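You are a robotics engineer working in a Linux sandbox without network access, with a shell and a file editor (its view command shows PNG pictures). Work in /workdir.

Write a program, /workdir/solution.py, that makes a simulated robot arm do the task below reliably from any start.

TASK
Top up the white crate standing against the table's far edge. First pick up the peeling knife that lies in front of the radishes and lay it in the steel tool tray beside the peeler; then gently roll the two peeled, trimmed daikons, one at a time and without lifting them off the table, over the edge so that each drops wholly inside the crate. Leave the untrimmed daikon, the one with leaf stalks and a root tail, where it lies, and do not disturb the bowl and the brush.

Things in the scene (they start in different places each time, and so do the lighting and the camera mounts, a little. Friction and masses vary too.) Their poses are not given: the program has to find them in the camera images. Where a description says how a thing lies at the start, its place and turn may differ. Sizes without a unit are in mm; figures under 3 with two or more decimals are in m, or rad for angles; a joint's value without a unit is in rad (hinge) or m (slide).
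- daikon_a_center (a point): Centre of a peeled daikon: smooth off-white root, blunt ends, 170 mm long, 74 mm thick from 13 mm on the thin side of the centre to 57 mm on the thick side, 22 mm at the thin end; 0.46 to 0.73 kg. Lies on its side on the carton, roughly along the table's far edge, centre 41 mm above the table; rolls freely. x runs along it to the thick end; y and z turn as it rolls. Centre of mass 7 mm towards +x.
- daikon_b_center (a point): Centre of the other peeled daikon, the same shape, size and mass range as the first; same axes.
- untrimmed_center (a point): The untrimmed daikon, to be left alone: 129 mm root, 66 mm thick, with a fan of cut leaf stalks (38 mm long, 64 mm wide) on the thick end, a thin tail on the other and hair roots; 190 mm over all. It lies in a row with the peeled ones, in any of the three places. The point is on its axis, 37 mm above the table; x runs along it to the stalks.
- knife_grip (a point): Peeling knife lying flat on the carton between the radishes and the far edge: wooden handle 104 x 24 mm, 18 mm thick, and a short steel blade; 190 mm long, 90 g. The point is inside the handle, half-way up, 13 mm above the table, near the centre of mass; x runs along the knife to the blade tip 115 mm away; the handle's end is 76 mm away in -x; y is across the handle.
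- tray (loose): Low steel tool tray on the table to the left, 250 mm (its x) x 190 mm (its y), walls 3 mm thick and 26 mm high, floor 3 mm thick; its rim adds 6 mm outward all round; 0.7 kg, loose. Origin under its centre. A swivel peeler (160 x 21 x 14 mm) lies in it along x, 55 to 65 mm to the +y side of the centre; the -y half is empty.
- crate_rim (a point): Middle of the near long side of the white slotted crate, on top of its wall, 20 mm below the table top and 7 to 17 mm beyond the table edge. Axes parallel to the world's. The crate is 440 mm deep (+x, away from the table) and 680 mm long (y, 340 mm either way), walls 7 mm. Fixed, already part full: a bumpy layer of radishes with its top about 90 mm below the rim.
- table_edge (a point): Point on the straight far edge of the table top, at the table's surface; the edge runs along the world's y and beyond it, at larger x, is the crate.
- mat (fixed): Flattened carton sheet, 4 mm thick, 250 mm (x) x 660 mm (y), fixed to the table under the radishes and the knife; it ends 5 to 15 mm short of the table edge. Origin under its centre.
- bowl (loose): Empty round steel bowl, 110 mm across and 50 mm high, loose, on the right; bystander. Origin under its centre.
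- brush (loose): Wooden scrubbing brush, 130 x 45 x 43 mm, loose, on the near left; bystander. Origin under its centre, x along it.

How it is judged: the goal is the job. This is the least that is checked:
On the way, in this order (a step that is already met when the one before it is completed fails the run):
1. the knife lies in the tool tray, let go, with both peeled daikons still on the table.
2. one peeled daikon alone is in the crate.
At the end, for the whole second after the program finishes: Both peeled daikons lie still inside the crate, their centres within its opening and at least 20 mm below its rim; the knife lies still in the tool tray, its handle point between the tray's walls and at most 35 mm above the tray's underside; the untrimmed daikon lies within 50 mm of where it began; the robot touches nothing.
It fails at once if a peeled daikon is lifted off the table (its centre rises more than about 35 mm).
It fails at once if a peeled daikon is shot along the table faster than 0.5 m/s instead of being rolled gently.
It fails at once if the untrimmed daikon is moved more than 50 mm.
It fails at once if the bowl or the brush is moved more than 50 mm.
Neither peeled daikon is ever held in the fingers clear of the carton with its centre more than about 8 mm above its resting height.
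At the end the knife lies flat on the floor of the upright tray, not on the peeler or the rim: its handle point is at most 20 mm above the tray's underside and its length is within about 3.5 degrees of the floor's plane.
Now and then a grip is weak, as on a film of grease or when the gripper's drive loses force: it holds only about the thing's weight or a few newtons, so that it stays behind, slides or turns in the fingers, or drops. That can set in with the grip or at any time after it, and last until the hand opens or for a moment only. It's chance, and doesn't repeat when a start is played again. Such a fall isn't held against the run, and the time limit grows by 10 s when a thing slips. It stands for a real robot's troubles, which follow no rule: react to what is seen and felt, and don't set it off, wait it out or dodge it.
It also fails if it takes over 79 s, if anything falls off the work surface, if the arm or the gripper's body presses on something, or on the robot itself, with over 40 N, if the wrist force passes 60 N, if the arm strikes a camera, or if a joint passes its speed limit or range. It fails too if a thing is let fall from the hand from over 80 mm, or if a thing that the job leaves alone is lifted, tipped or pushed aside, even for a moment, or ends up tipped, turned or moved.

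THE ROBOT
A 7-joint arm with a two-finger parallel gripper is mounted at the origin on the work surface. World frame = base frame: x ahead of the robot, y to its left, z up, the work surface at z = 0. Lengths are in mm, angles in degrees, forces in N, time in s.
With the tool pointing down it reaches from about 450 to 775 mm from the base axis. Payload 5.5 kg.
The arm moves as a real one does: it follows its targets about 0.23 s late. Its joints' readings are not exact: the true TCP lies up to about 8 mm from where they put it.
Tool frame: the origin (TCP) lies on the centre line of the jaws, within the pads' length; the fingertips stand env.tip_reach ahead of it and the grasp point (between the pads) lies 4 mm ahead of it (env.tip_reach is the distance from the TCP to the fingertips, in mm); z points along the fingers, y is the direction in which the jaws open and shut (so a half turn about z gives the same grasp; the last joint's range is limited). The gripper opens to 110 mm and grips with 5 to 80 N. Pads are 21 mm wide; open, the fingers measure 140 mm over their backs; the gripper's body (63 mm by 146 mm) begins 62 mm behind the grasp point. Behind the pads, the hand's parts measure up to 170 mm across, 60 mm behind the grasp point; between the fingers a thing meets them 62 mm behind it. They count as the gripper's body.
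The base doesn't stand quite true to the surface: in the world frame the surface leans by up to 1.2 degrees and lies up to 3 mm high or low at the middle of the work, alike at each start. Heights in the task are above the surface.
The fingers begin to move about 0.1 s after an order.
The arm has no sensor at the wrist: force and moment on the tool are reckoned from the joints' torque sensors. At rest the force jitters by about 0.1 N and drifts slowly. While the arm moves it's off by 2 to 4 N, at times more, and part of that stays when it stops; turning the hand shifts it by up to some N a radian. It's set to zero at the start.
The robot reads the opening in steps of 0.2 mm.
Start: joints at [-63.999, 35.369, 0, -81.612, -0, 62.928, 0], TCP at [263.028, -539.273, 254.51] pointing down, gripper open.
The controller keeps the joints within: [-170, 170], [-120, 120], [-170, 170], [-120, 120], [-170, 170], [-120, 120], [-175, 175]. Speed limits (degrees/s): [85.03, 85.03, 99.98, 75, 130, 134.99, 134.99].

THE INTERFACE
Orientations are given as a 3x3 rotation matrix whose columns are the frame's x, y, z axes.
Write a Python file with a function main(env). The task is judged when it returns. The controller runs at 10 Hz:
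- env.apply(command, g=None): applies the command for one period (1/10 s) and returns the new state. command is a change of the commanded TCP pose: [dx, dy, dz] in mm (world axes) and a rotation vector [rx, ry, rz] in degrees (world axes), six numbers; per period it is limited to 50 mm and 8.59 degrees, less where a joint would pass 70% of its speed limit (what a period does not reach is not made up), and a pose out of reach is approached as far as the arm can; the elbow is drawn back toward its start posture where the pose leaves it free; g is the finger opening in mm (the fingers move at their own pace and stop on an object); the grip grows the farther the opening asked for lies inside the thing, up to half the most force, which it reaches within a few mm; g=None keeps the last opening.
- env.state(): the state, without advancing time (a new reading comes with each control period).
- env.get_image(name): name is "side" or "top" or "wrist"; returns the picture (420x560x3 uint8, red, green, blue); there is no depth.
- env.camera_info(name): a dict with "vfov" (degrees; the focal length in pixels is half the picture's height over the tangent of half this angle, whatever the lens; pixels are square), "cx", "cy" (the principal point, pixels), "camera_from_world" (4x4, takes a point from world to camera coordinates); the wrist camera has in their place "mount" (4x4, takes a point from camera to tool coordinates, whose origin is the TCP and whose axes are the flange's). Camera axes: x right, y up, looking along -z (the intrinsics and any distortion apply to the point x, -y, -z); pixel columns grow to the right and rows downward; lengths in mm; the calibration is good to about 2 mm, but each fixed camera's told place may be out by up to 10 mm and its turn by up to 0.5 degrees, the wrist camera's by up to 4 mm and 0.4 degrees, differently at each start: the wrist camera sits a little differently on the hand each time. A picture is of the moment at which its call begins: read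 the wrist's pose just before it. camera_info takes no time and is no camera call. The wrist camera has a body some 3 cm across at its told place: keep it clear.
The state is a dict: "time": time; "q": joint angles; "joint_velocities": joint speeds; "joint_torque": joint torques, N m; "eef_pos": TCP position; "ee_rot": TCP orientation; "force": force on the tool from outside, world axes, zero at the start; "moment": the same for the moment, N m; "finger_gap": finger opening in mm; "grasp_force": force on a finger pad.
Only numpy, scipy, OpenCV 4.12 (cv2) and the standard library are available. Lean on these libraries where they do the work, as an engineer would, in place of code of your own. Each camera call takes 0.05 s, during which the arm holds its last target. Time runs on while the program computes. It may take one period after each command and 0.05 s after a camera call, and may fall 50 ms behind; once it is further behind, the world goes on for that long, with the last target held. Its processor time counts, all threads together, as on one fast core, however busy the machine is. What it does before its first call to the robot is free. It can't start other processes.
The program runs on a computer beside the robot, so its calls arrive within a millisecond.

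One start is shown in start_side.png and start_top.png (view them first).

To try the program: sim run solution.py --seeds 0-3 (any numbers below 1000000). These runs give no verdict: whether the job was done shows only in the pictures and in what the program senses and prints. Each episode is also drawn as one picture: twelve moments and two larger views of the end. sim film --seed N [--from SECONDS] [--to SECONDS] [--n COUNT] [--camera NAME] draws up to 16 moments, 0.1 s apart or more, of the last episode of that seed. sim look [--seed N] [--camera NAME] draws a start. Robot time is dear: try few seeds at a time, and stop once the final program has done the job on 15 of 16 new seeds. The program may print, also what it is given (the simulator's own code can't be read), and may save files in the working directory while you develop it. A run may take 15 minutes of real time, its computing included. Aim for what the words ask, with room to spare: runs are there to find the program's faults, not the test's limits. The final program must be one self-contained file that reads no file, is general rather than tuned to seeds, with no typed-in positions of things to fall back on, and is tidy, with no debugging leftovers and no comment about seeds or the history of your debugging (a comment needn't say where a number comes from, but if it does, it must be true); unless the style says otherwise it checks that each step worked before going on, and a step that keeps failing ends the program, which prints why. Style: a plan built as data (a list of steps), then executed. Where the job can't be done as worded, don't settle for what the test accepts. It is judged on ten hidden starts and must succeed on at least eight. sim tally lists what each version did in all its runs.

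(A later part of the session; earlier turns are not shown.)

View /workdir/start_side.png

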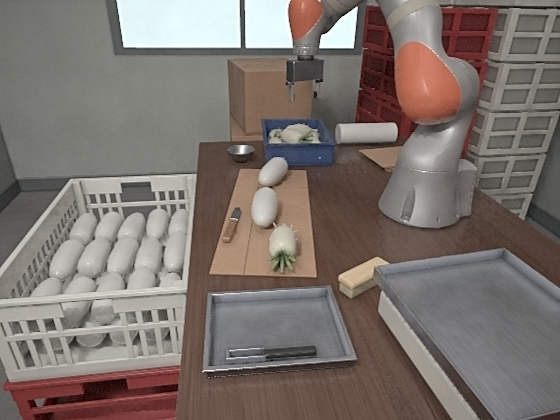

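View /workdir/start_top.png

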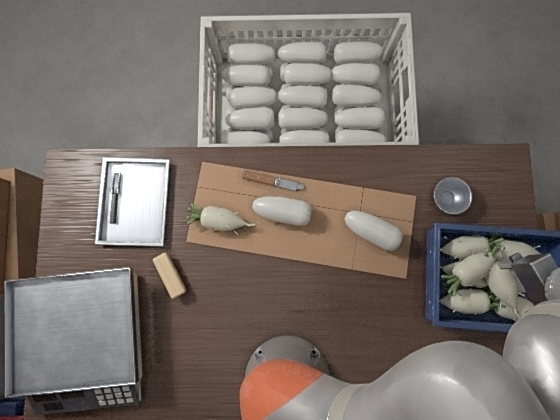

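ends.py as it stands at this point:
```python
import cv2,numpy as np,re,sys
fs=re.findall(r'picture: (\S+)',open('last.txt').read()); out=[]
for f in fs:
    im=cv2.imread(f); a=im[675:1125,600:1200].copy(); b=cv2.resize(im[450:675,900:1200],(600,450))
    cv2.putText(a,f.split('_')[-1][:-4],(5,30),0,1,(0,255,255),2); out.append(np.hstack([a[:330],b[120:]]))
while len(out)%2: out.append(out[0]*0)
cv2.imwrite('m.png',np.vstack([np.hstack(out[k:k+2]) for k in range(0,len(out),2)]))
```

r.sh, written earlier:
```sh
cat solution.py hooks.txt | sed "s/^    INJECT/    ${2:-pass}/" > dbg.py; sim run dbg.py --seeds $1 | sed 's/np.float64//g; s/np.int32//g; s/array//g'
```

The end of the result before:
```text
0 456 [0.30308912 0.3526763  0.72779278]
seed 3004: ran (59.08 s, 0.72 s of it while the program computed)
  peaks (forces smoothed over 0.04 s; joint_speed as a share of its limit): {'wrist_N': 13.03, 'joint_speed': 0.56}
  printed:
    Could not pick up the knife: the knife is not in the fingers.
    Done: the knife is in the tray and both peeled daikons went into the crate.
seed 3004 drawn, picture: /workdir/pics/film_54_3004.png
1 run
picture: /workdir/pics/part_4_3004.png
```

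```bash
cd /workdir; sim film --seed 3004 --from 42 --to 58 --n 16 --camera side; sim tally | tail -1; ls -t pics | head -1 | xargs -I{} cp pics/{} m.png
```

View /workdir/m.png

```text
picture: /workdir/pics/part_5_3004.png
version 20, solution.py as it stands: 1 runs, on seeds 3004; peak wrist force 13 N, highest fall 64 mm, largest shift of a thing to be left alone 0 mm
```

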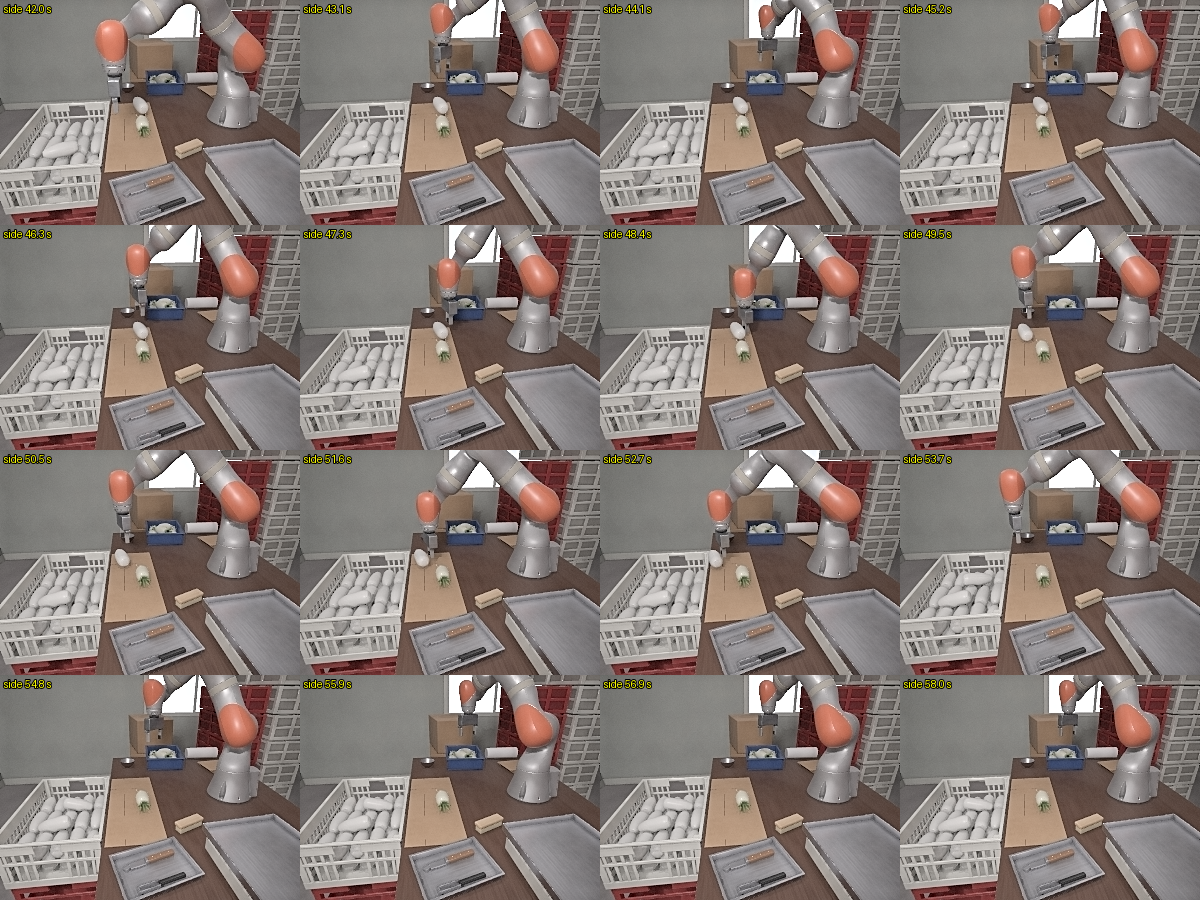

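```bash
cd /workdir; python3 -m pyflakes solution.py 2>&1 | head -3; python3 - <<'E'
import re,collections
s=open('solution.py').read(); c=collections.Counter(re.findall(r'\w+',s))
print([n for n in set(re.findall(r'\b[A-Z][A-Z_]{2,}\b',s)+re.findall(r'def (\w+)',s)) if c[n]==1], max(map(len,s.splitlines())), re.findall('(?i)seed|debug|open\(',s))
E
md5sum solution.py; sim run solution.py --seeds 4000-4005 | tee last.txt; python3 ends.py; sim tally | tail -1
```

View /workdir/m.png

```text
['TM_CCORR', 'WARP_INVERSE_MAP', 'CC_STAT_AREA', 'BORDER_CONSTANT', 'main', 'INTER_LINEAR', 'THRESH_OTSU'] 124 []
c020343ce5a9ef0094682b8c7ef4eb5d  solution.py
seed 4000: ran (57.02 s, 1.22 s of it while the program computed)
  peaks (forces smoothed over 0.04 s; joint_speed as a share of its limit): {'wrist_N': 12.83, 'joint_speed': 0.61}
  printed:
    Done: the knife is in the tray and both peeled daikons went into the crate.
seed 4001: ran (57.78 s, 0.93 s of it while the program computed)
  peaks (forces smoothed over 0.04 s; joint_speed as a share of its limit): {'wrist_N': 11.01, 'joint_speed': 0.57}
  printed:
    Done: the knife is in the tray and both peeled daikons went into the crate.
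seed 4002: ran (61.04 s, 0.74 s of it while the program computed)
  peaks (forces smoothed over 0.04 s; joint_speed as a share of its limit): {'wrist_N': 10.77, 'joint_speed': 0.6}
  printed:
    Done: the knife is in the tray and both peeled daikons went into the crate.
seed 4003: ran (57.35 s, 1.0 s of it while the program computed)
  peaks (forces smoothed over 0.04 s; joint_speed as a share of its limit): {'wrist_N': 13.1, 'joint_speed': 0.56}
  printed:
    Done: the knife is in the tray and both peeled daikons went into the crate.
seed 4004: ran (59.18 s, 0.82 s of it while the program computed)
  peaks (forces smoothed over 0.04 s; joint_speed as a share of its limit): {'wrist_N': 12.01, 'joint_speed': 0.58}
  printed:
    Done: the knife is in the tray and both peeled daikons went into the crate.
seed 4005: ran (58.16 s, 0.86 s of it while the program computed)
  peaks (forces smoothed over 0.04 s; joint_speed as a share of its limit): {'wrist_N': 10.09, 'joint_speed': 0.58}
  printed:
    Done: the knife is in the tray and both peeled daikons went into the crate.
seed 4000 drawn, picture: /workdir/pics/film_60_4000.png
seed 4001 drawn, picture: /workdir/pics/film_60_4001.png
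seed 4002 drawn, picture: /workdir/pics/film_60_4002.png
seed 4003 drawn, picture: /workdir/pics/film_60_4003.png
seed 4004 drawn, picture: /workdir/pics/film_60_4004.png
seed 4005 drawn, picture: /workdir/pics/film_60_4005.png
6 run
version 20, solution.py as it stands: 7 runs, on seeds 3004,4000-4005; peak wrist force 13 N, highest fall 76 mm, largest shift of a thing to be left alone 0 mm
<stdin>:3: SyntaxWarning: invalid escape sequence '\('
```

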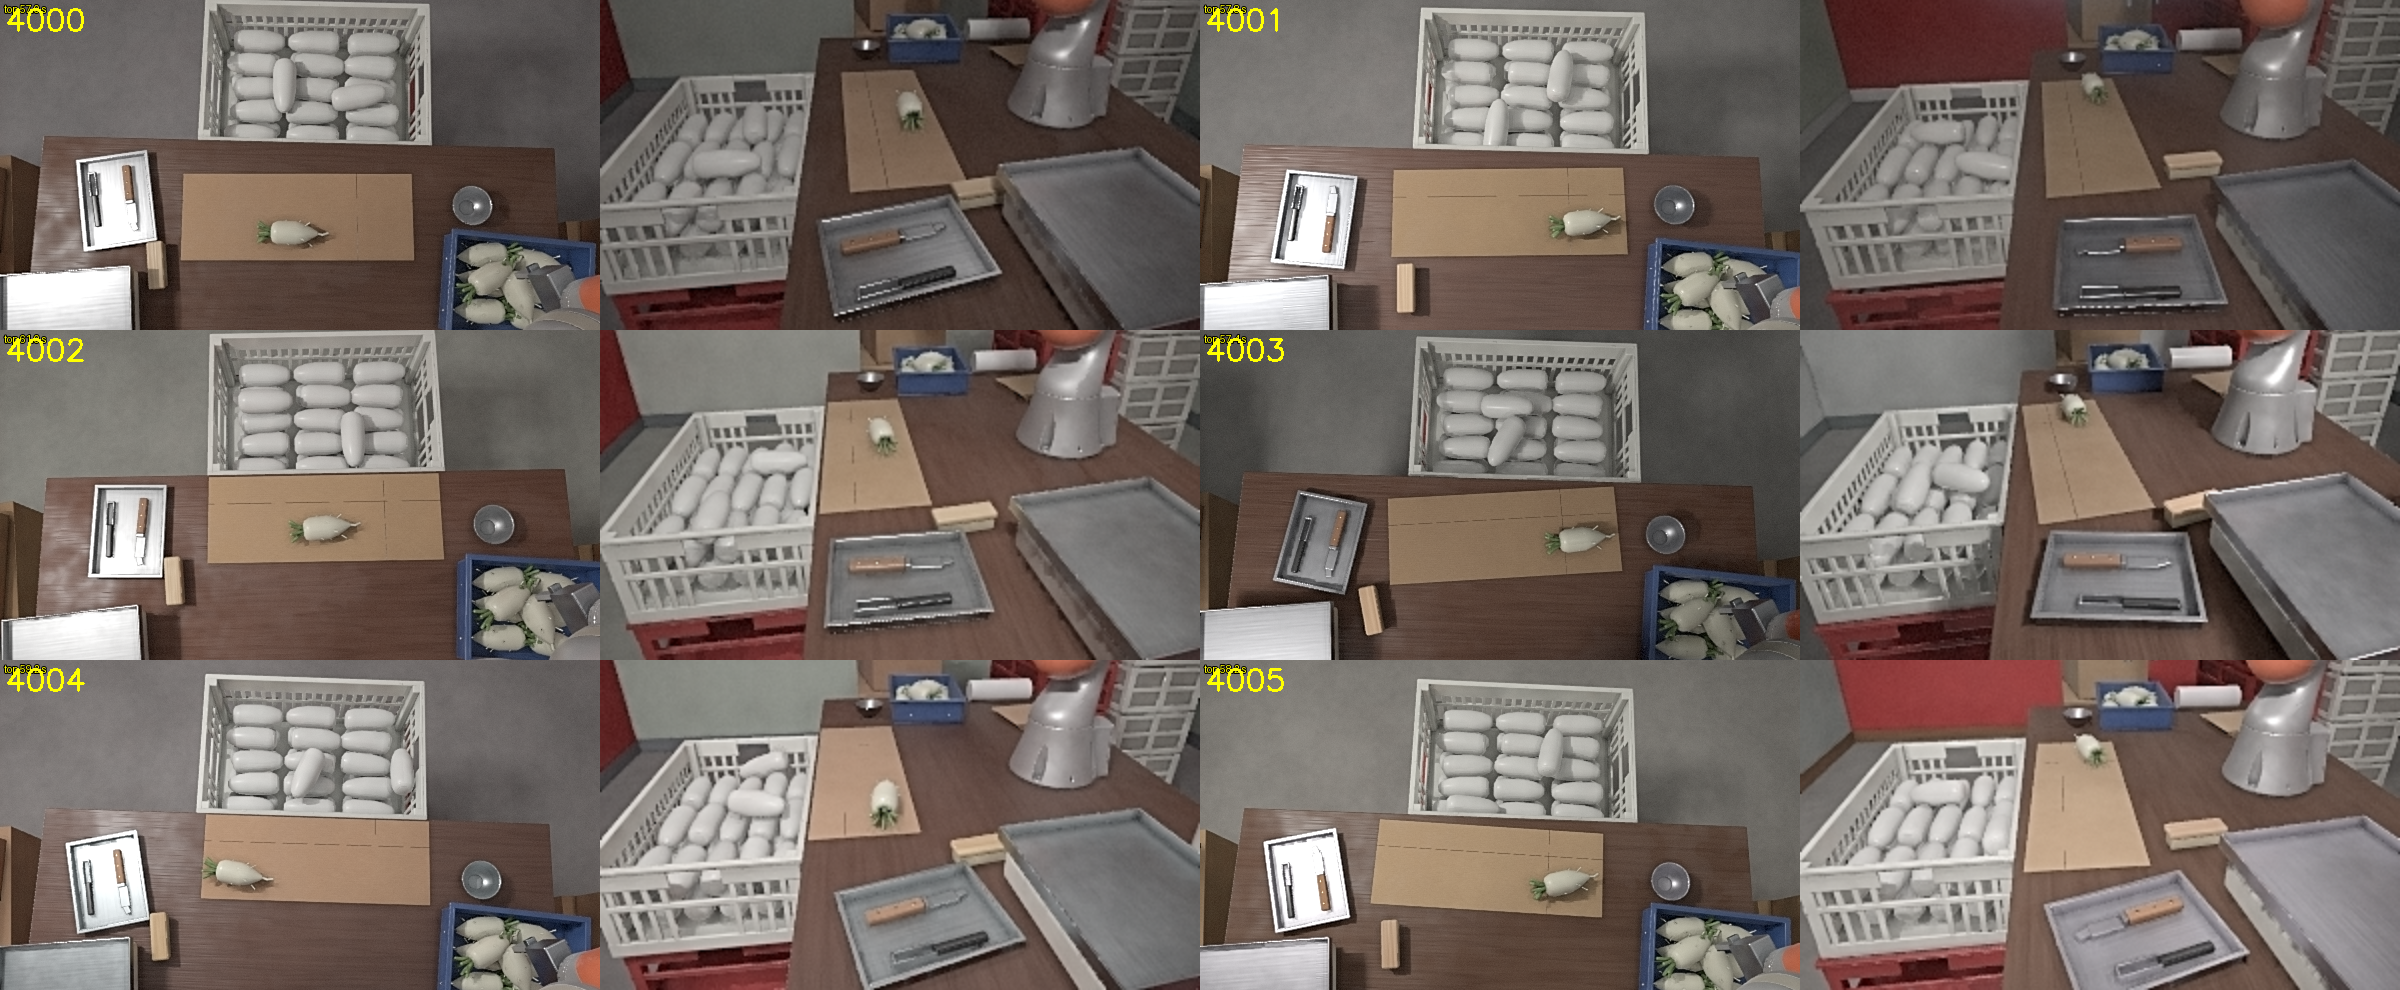

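```bash
cd /workdir; cat > cr.sh <<'E'
for s in "$@"; do sim film --seed $s --n 2 --camera top | sed 's/picture: //'; done > fl.txt
python3 - <<'P'
import cv2,numpy as np
out=[]
for f in open('fl.txt').read().split():
    im=cv2.imread(f); w=im.shape[1]//2 if im.shape[1]<3*im.shape[0] else im.shape[1]//4
    a,b=im[:,:w],im[:,w:2*w]; h=a.shape[0]
    o=np.hstack([a,b,np.clip(4.*cv2.absdiff(a,b),0,255).astype(np.uint8)])[:int(h*.7)]
    o=cv2.resize(o,None,fx=1200/o.shape[1],fy=1200/o.shape[1]); cv2.putText(o,f[-8:-4],(5,50),0,1,(0,255,255),2); out.append(o)
if len(out)%2: out.append(out[0]*0)
cv2.imwrite('c.png',np.vstack([np.hstack(out[k:k+2]) for k in range(0,len(out),2)]))
P
E
bash cr.sh 4000 4001 4002 4003 4004 4005; sim run solution.py --seeds 4006-4010 | tee last.txt; python3 ends.py; sim tally | tail -1
```

View /workdir/c.png

View /workdir/m.png

```text
seed 4006: ran (58.12 s, 1.17 s of it while the program computed)
  peaks (forces smoothed over 0.04 s; joint_speed as a share of its limit): {'wrist_N': 10.03, 'joint_speed': 0.56}
  printed:
    Done: the knife is in the tray and both peeled daikons went into the crate.
seed 4007: ran (52.88 s, 0.72 s of it while the program computed)
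  peaks (forces smoothed over 0.04 s; joint_speed as a share of its limit): {'wrist_N': 12.9, 'joint_speed': 0.6}
  printed:
    Done: the knife is in the tray and both peeled daikons went into the crate.
seed 4008: ran (47.75 s, 0.65 s of it while the program computed)
  peaks (forces smoothed over 0.04 s; joint_speed as a share of its limit): {'wrist_N': 11.67, 'joint_speed': 0.59}
  printed:
    Done: the knife is in the tray and both peeled daikons went into the crate.
seed 4009: ran (66.72 s, 1.07 s of it while the program computed)
  peaks (forces smoothed over 0.04 s; joint_speed as a share of its limit): {'wrist_N': 15.0, 'joint_speed': 0.61}
  printed:
    Could not pick up the knife: the knife is not in the fingers.
    Done: the knife is in the tray and both peeled daikons went into the crate.
seed 4010: ran (60.67 s, 1.17 s of it while the program computed)
  peaks (forces smoothed over 0.04 s; joint_speed as a share of its limit): {'wrist_N': 11.52, 'joint_speed': 0.59}
  printed:
    Done: the knife is in the tray and both peeled daikons went into the crate.
seed 4006 drawn, picture: /workdir/pics/film_65_4006.png
seed 4007 drawn, picture: /workdir/pics/film_65_4007.png
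seed 4008 drawn, picture: /workdir/pics/film_65_4008.png
seed 4009 drawn, picture: /workdir/pics/film_65_4009.png
seed 4010 drawn, picture: /workdir/pics/film_65_4010.png
5 run
version 20, solution.py as it stands: 12 runs, on seeds 3004,4000-4010; peak wrist force 15 N, highest fall 77 mm, largest shift of a thing to be left alone 0 mm
```

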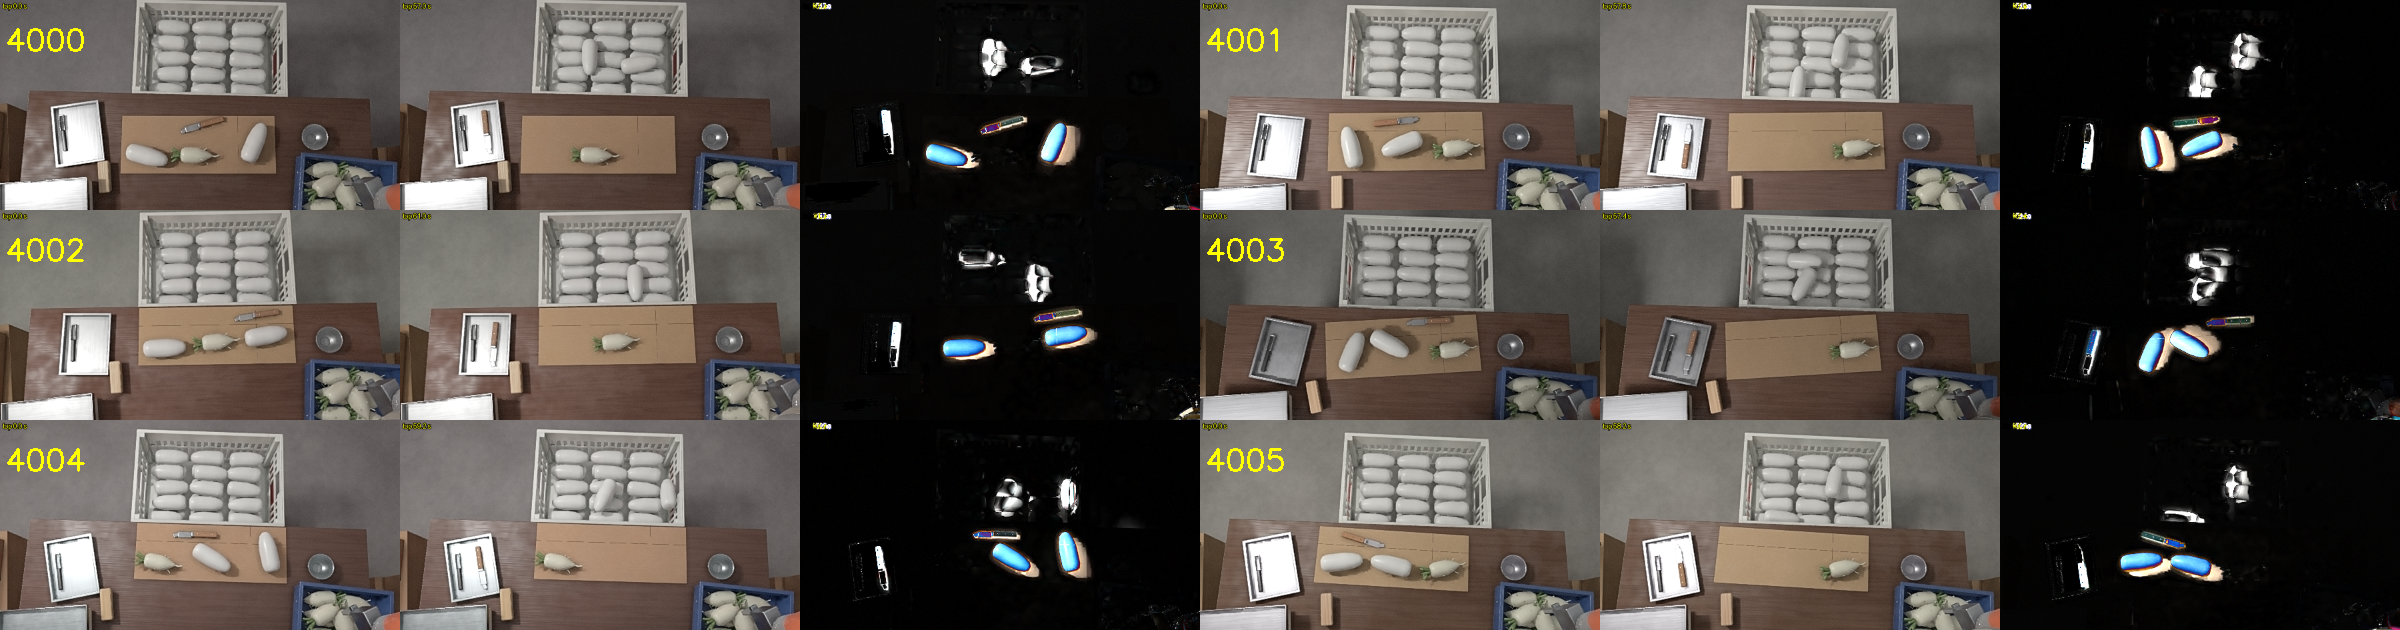

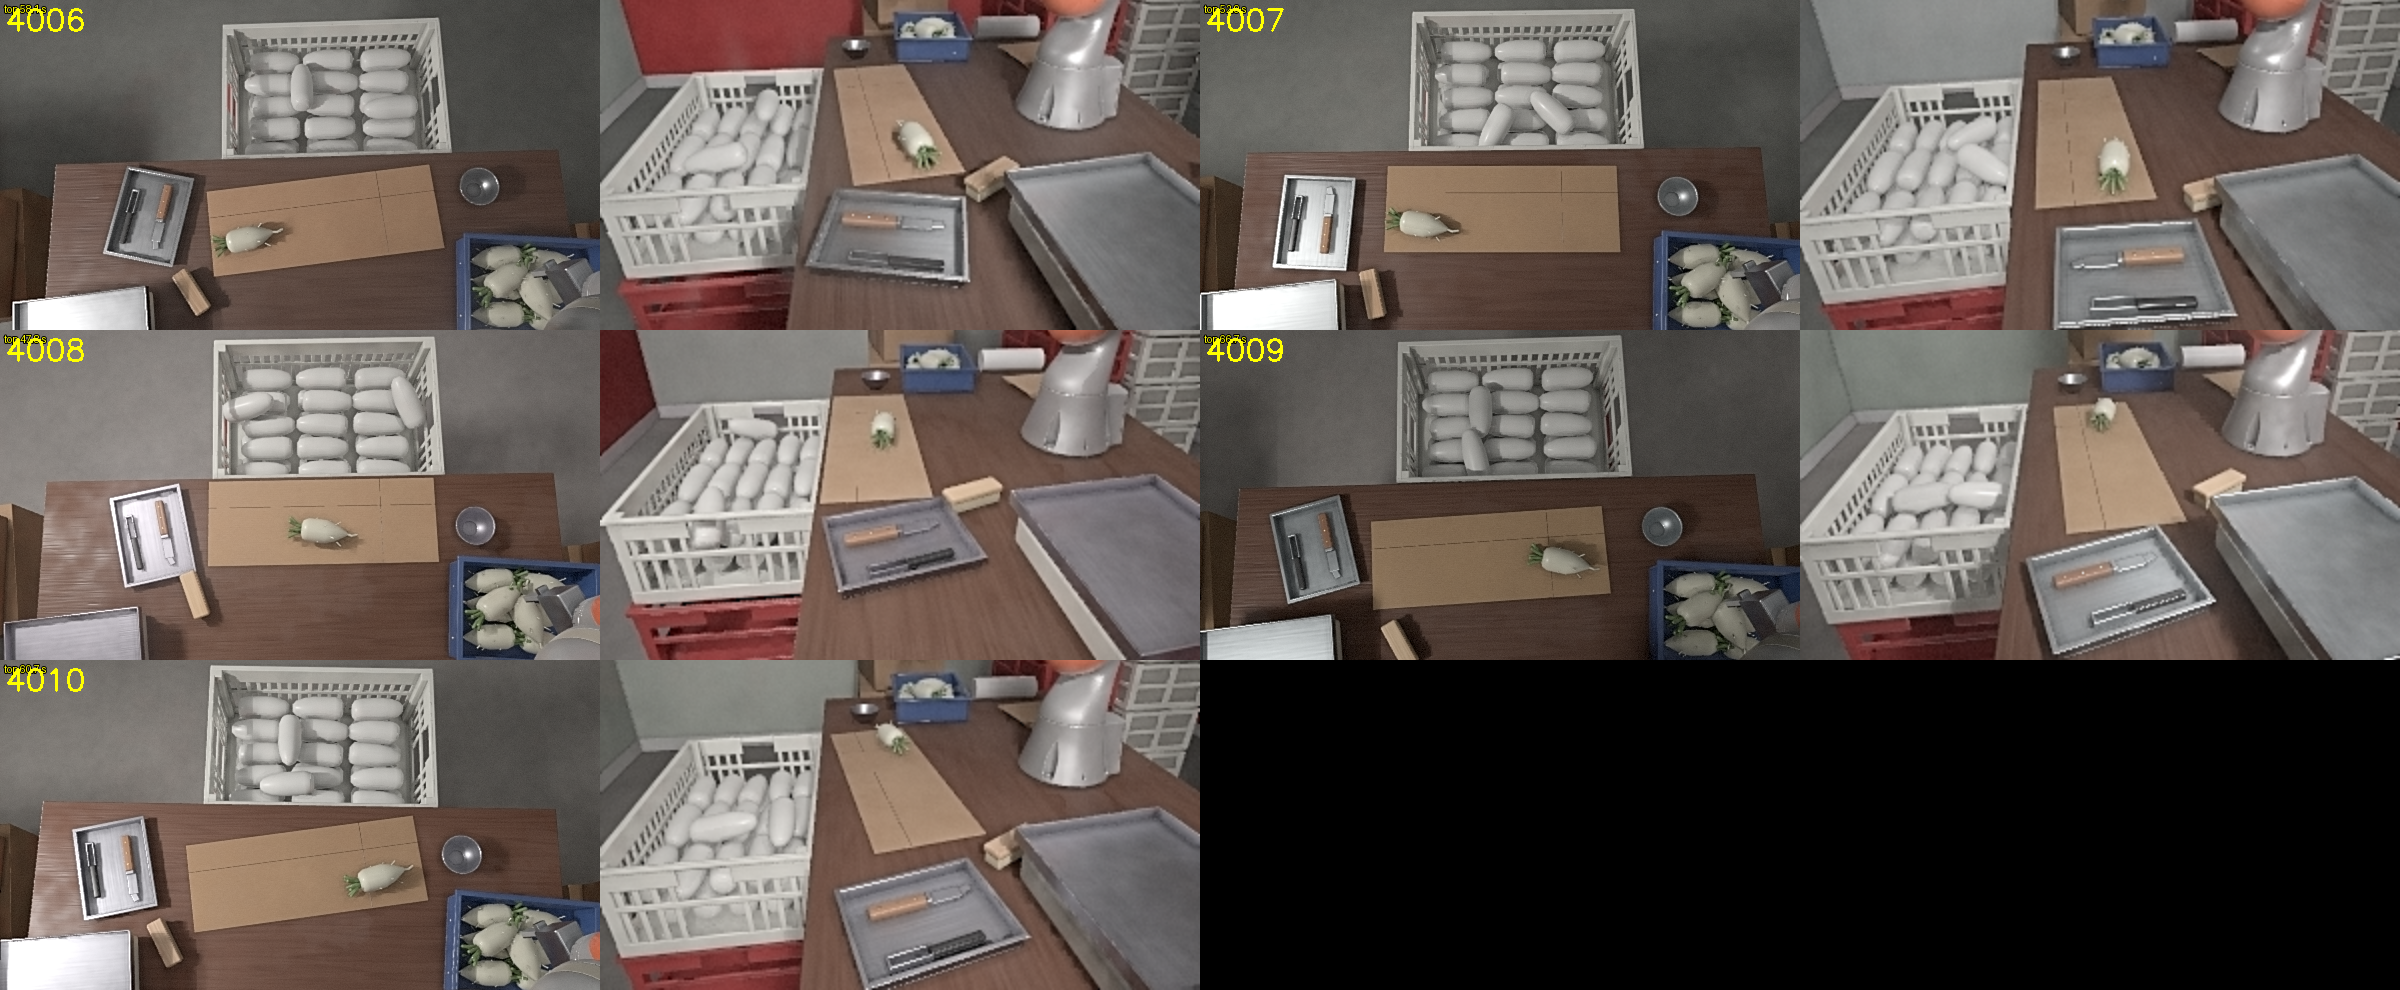

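```bash
cd /workdir; sim run solution.py --seeds 4011-4015 | tee last.txt; python3 ends.py; bash cr.sh 4006 4007 4008 4009 4010 4011 4012 4013 4014 4015; sim tally | tail -5; md5sum solution.py
```

View /workdir/m.png

View /workdir/c.png

```text
seed 4011: ran (53.12 s, 0.67 s of it while the program computed)
  peaks (forces smoothed over 0.04 s; joint_speed as a share of its limit): {'wrist_N': 13.33, 'joint_speed': 0.54}
  printed:
    Done: the knife is in the tray and both peeled daikons went into the crate.
seed 4012: ran (60.26 s, 0.76 s of it while the program computed)
  peaks (forces smoothed over 0.04 s; joint_speed as a share of its limit): {'wrist_N': 11.78, 'joint_speed': 0.59}
  printed:
    Could not pick up the knife: the knife is not in the fingers.
    Done: the knife is in the tray and both peeled daikons went into the crate.
seed 4013: ran (61.97 s, 0.92 s of it while the program computed)
  peaks (forces smoothed over 0.04 s; joint_speed as a share of its limit): {'wrist_N': 15.56, 'joint_speed': 0.59}
  printed:
    Done: the knife is in the tray and both peeled daikons went into the crate.
seed 4014: ran (56.91 s, 1.06 s of it while the program computed)
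  peaks (forces smoothed over 0.04 s; joint_speed as a share of its limit): {'wrist_N': 11.87, 'joint_speed': 0.56}
  printed:
    Done: the knife is in the tray and both peeled daikons went into the crate.
seed 4015: ran (47.97 s, 0.77 s of it while the program computed)
  peaks (forces smoothed over 0.04 s; joint_speed as a share of its limit): {'wrist_N': 11.59, 'joint_speed': 0.58}
  printed:
    Done: the knife is in the tray and both peeled daikons went into the crate.
seed 4011 drawn, picture: /workdir/pics/film_70_4011.png
seed 4012 drawn, picture: /workdir/pics/film_70_4012.png
seed 4013 drawn, picture: /workdir/pics/film_70_4013.png
seed 4014 drawn, picture: /workdir/pics/film_70_4014.png
seed 4015 drawn, picture: /workdir/pics/film_70_4015.png
5 run
version 16, dbg.py: 2 runs, on seeds 2000,2003; peak wrist force 16 N, highest fall 53 mm, largest shift of a thing to be left alone 0 mm
version 17, solution.py: 12 runs, on seeds 2000,2003,3000-3009; peak wrist force 31 N, highest fall 81 mm, largest shift of a thing to be left alone 0 mm
version 18, dbg.py: 1 runs, on seeds 3001; peak wrist force 13 N, highest fall 72 mm, largest shift of a thing to be left alone 0 mm
version 19, grab.py: 1 runs, on seeds 3004; peak wrist force 0 N, highest fall 0 mm, largest shift of a thing to be left alone 0 mm
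version 20, solution.py as it stands: 17 runs, on seeds 3004,4000-4015; peak wrist force 16 N, highest fall 77 mm, largest shift of a thing to be left alone 0 mm
c020343ce5a9ef0094682b8c7ef4eb5d  solution.py
```

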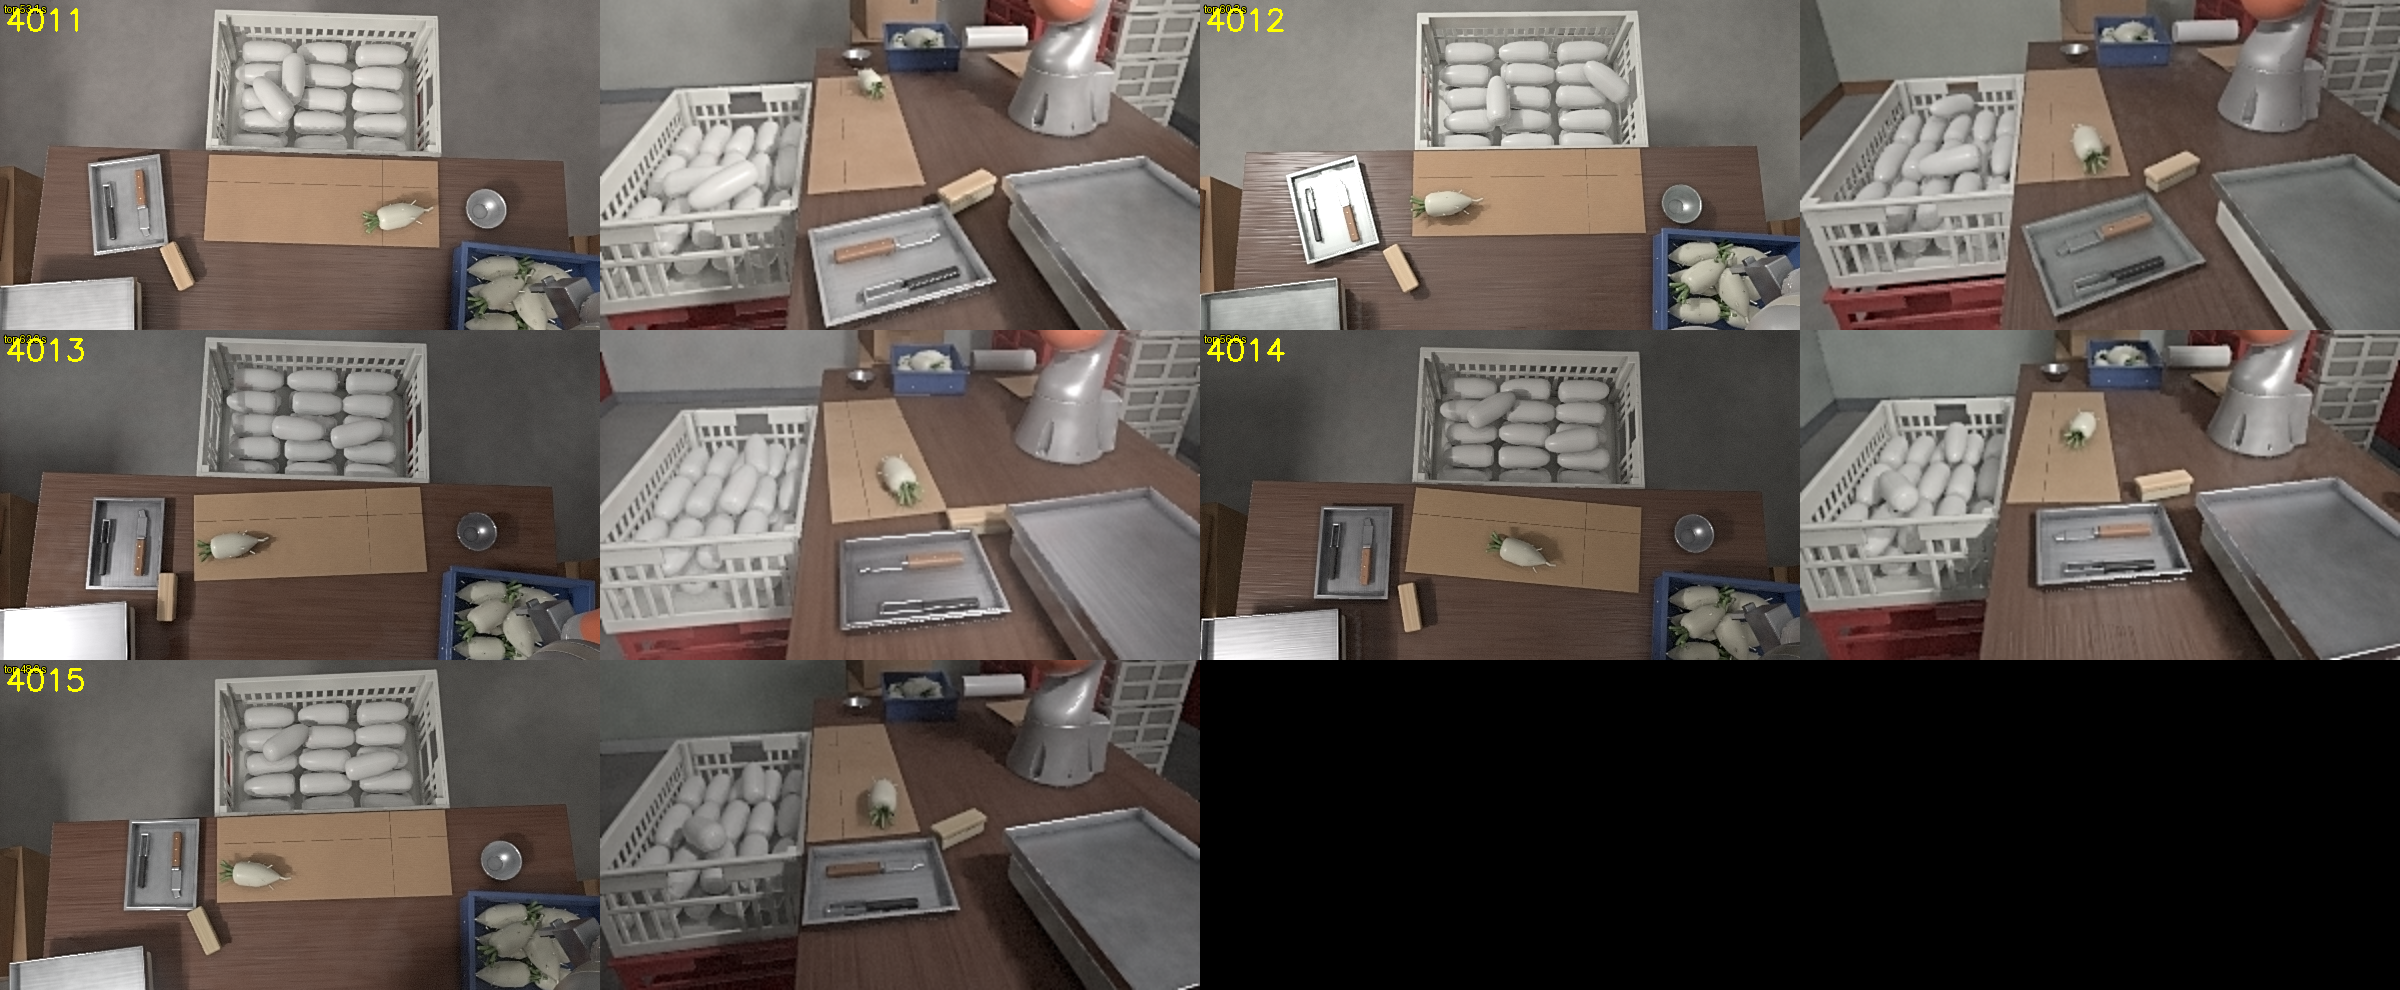

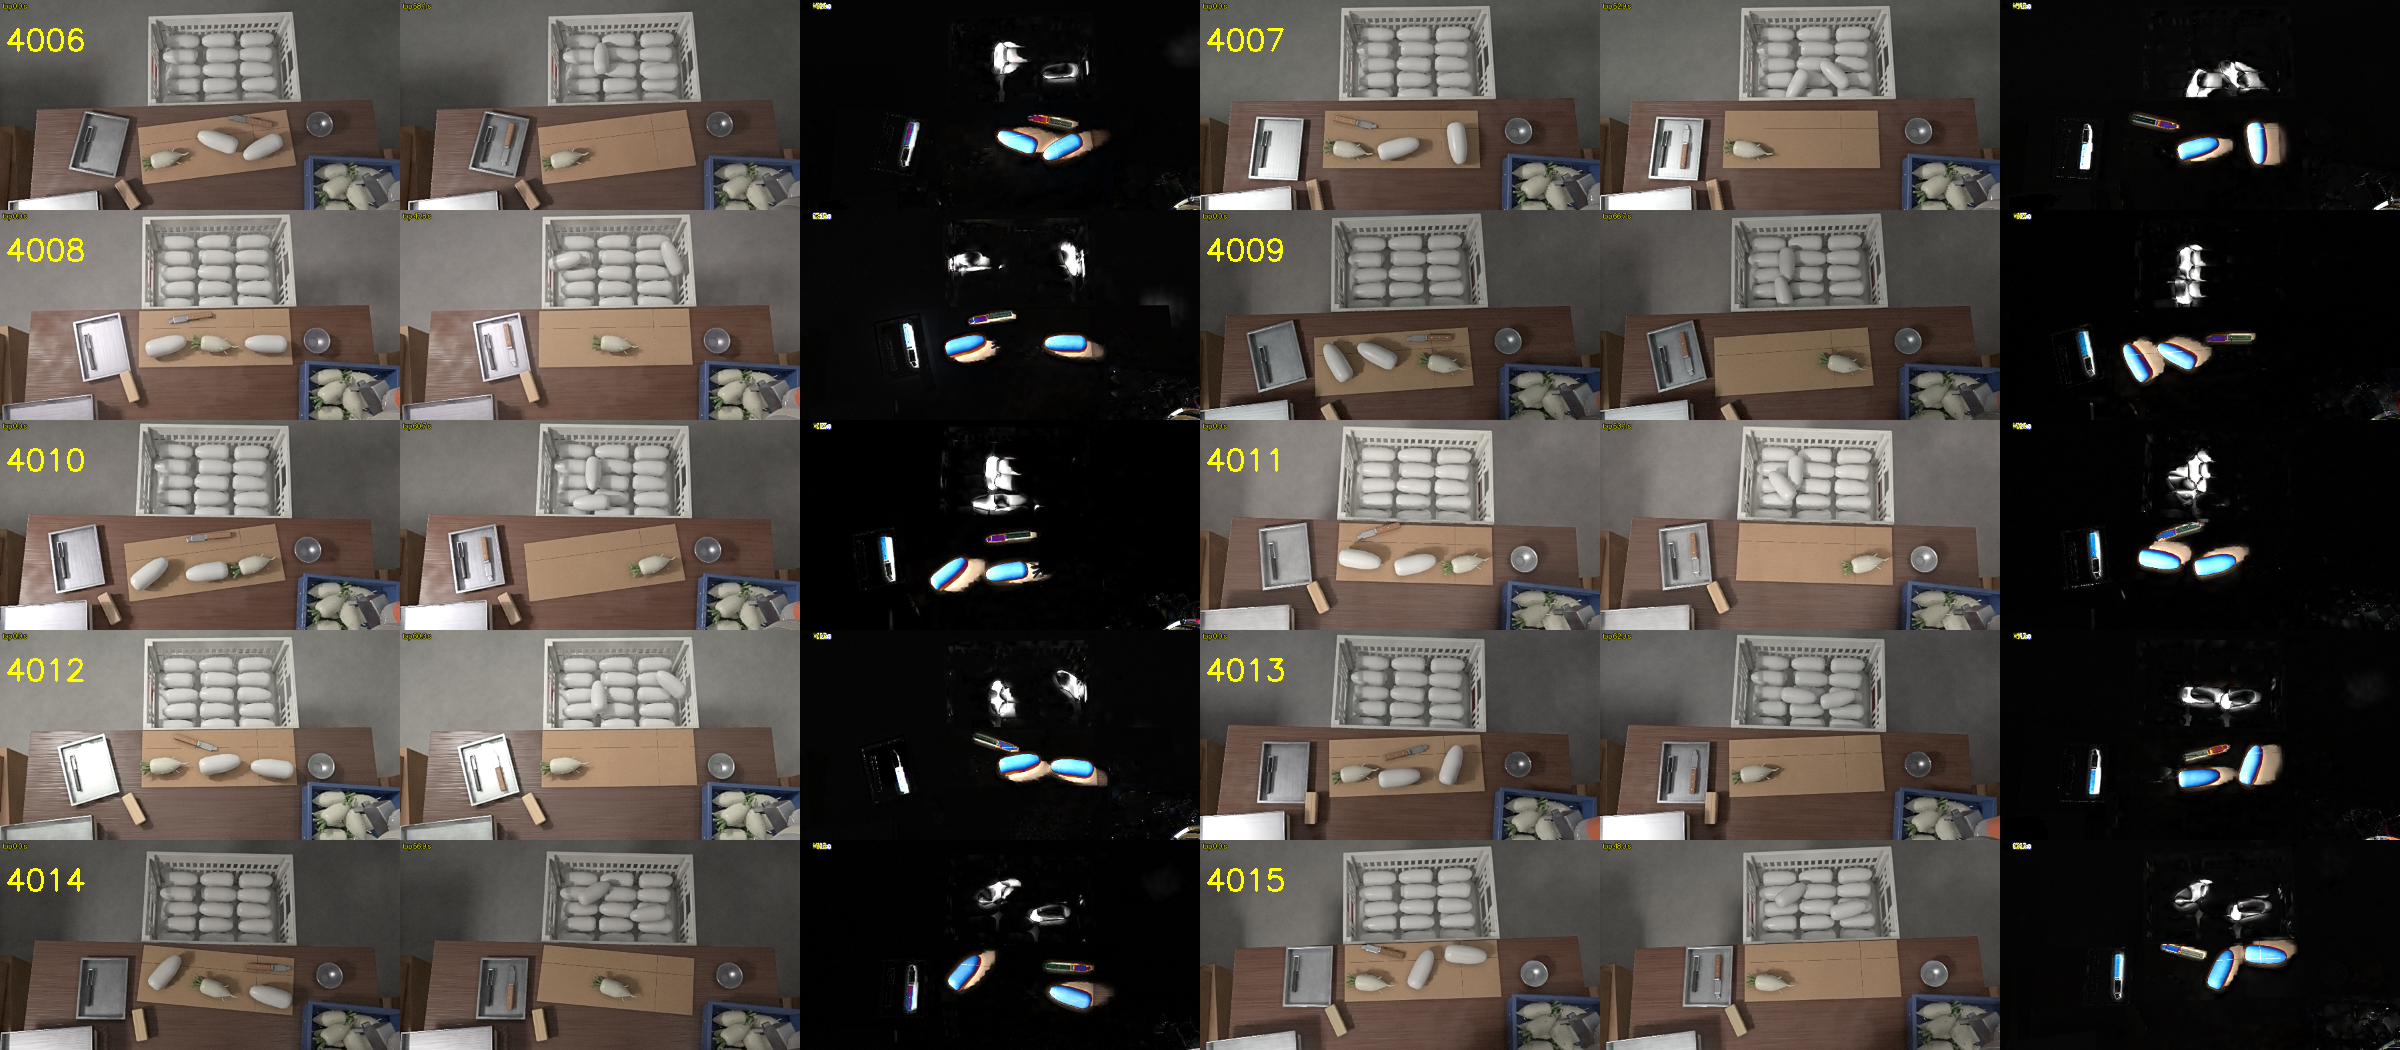

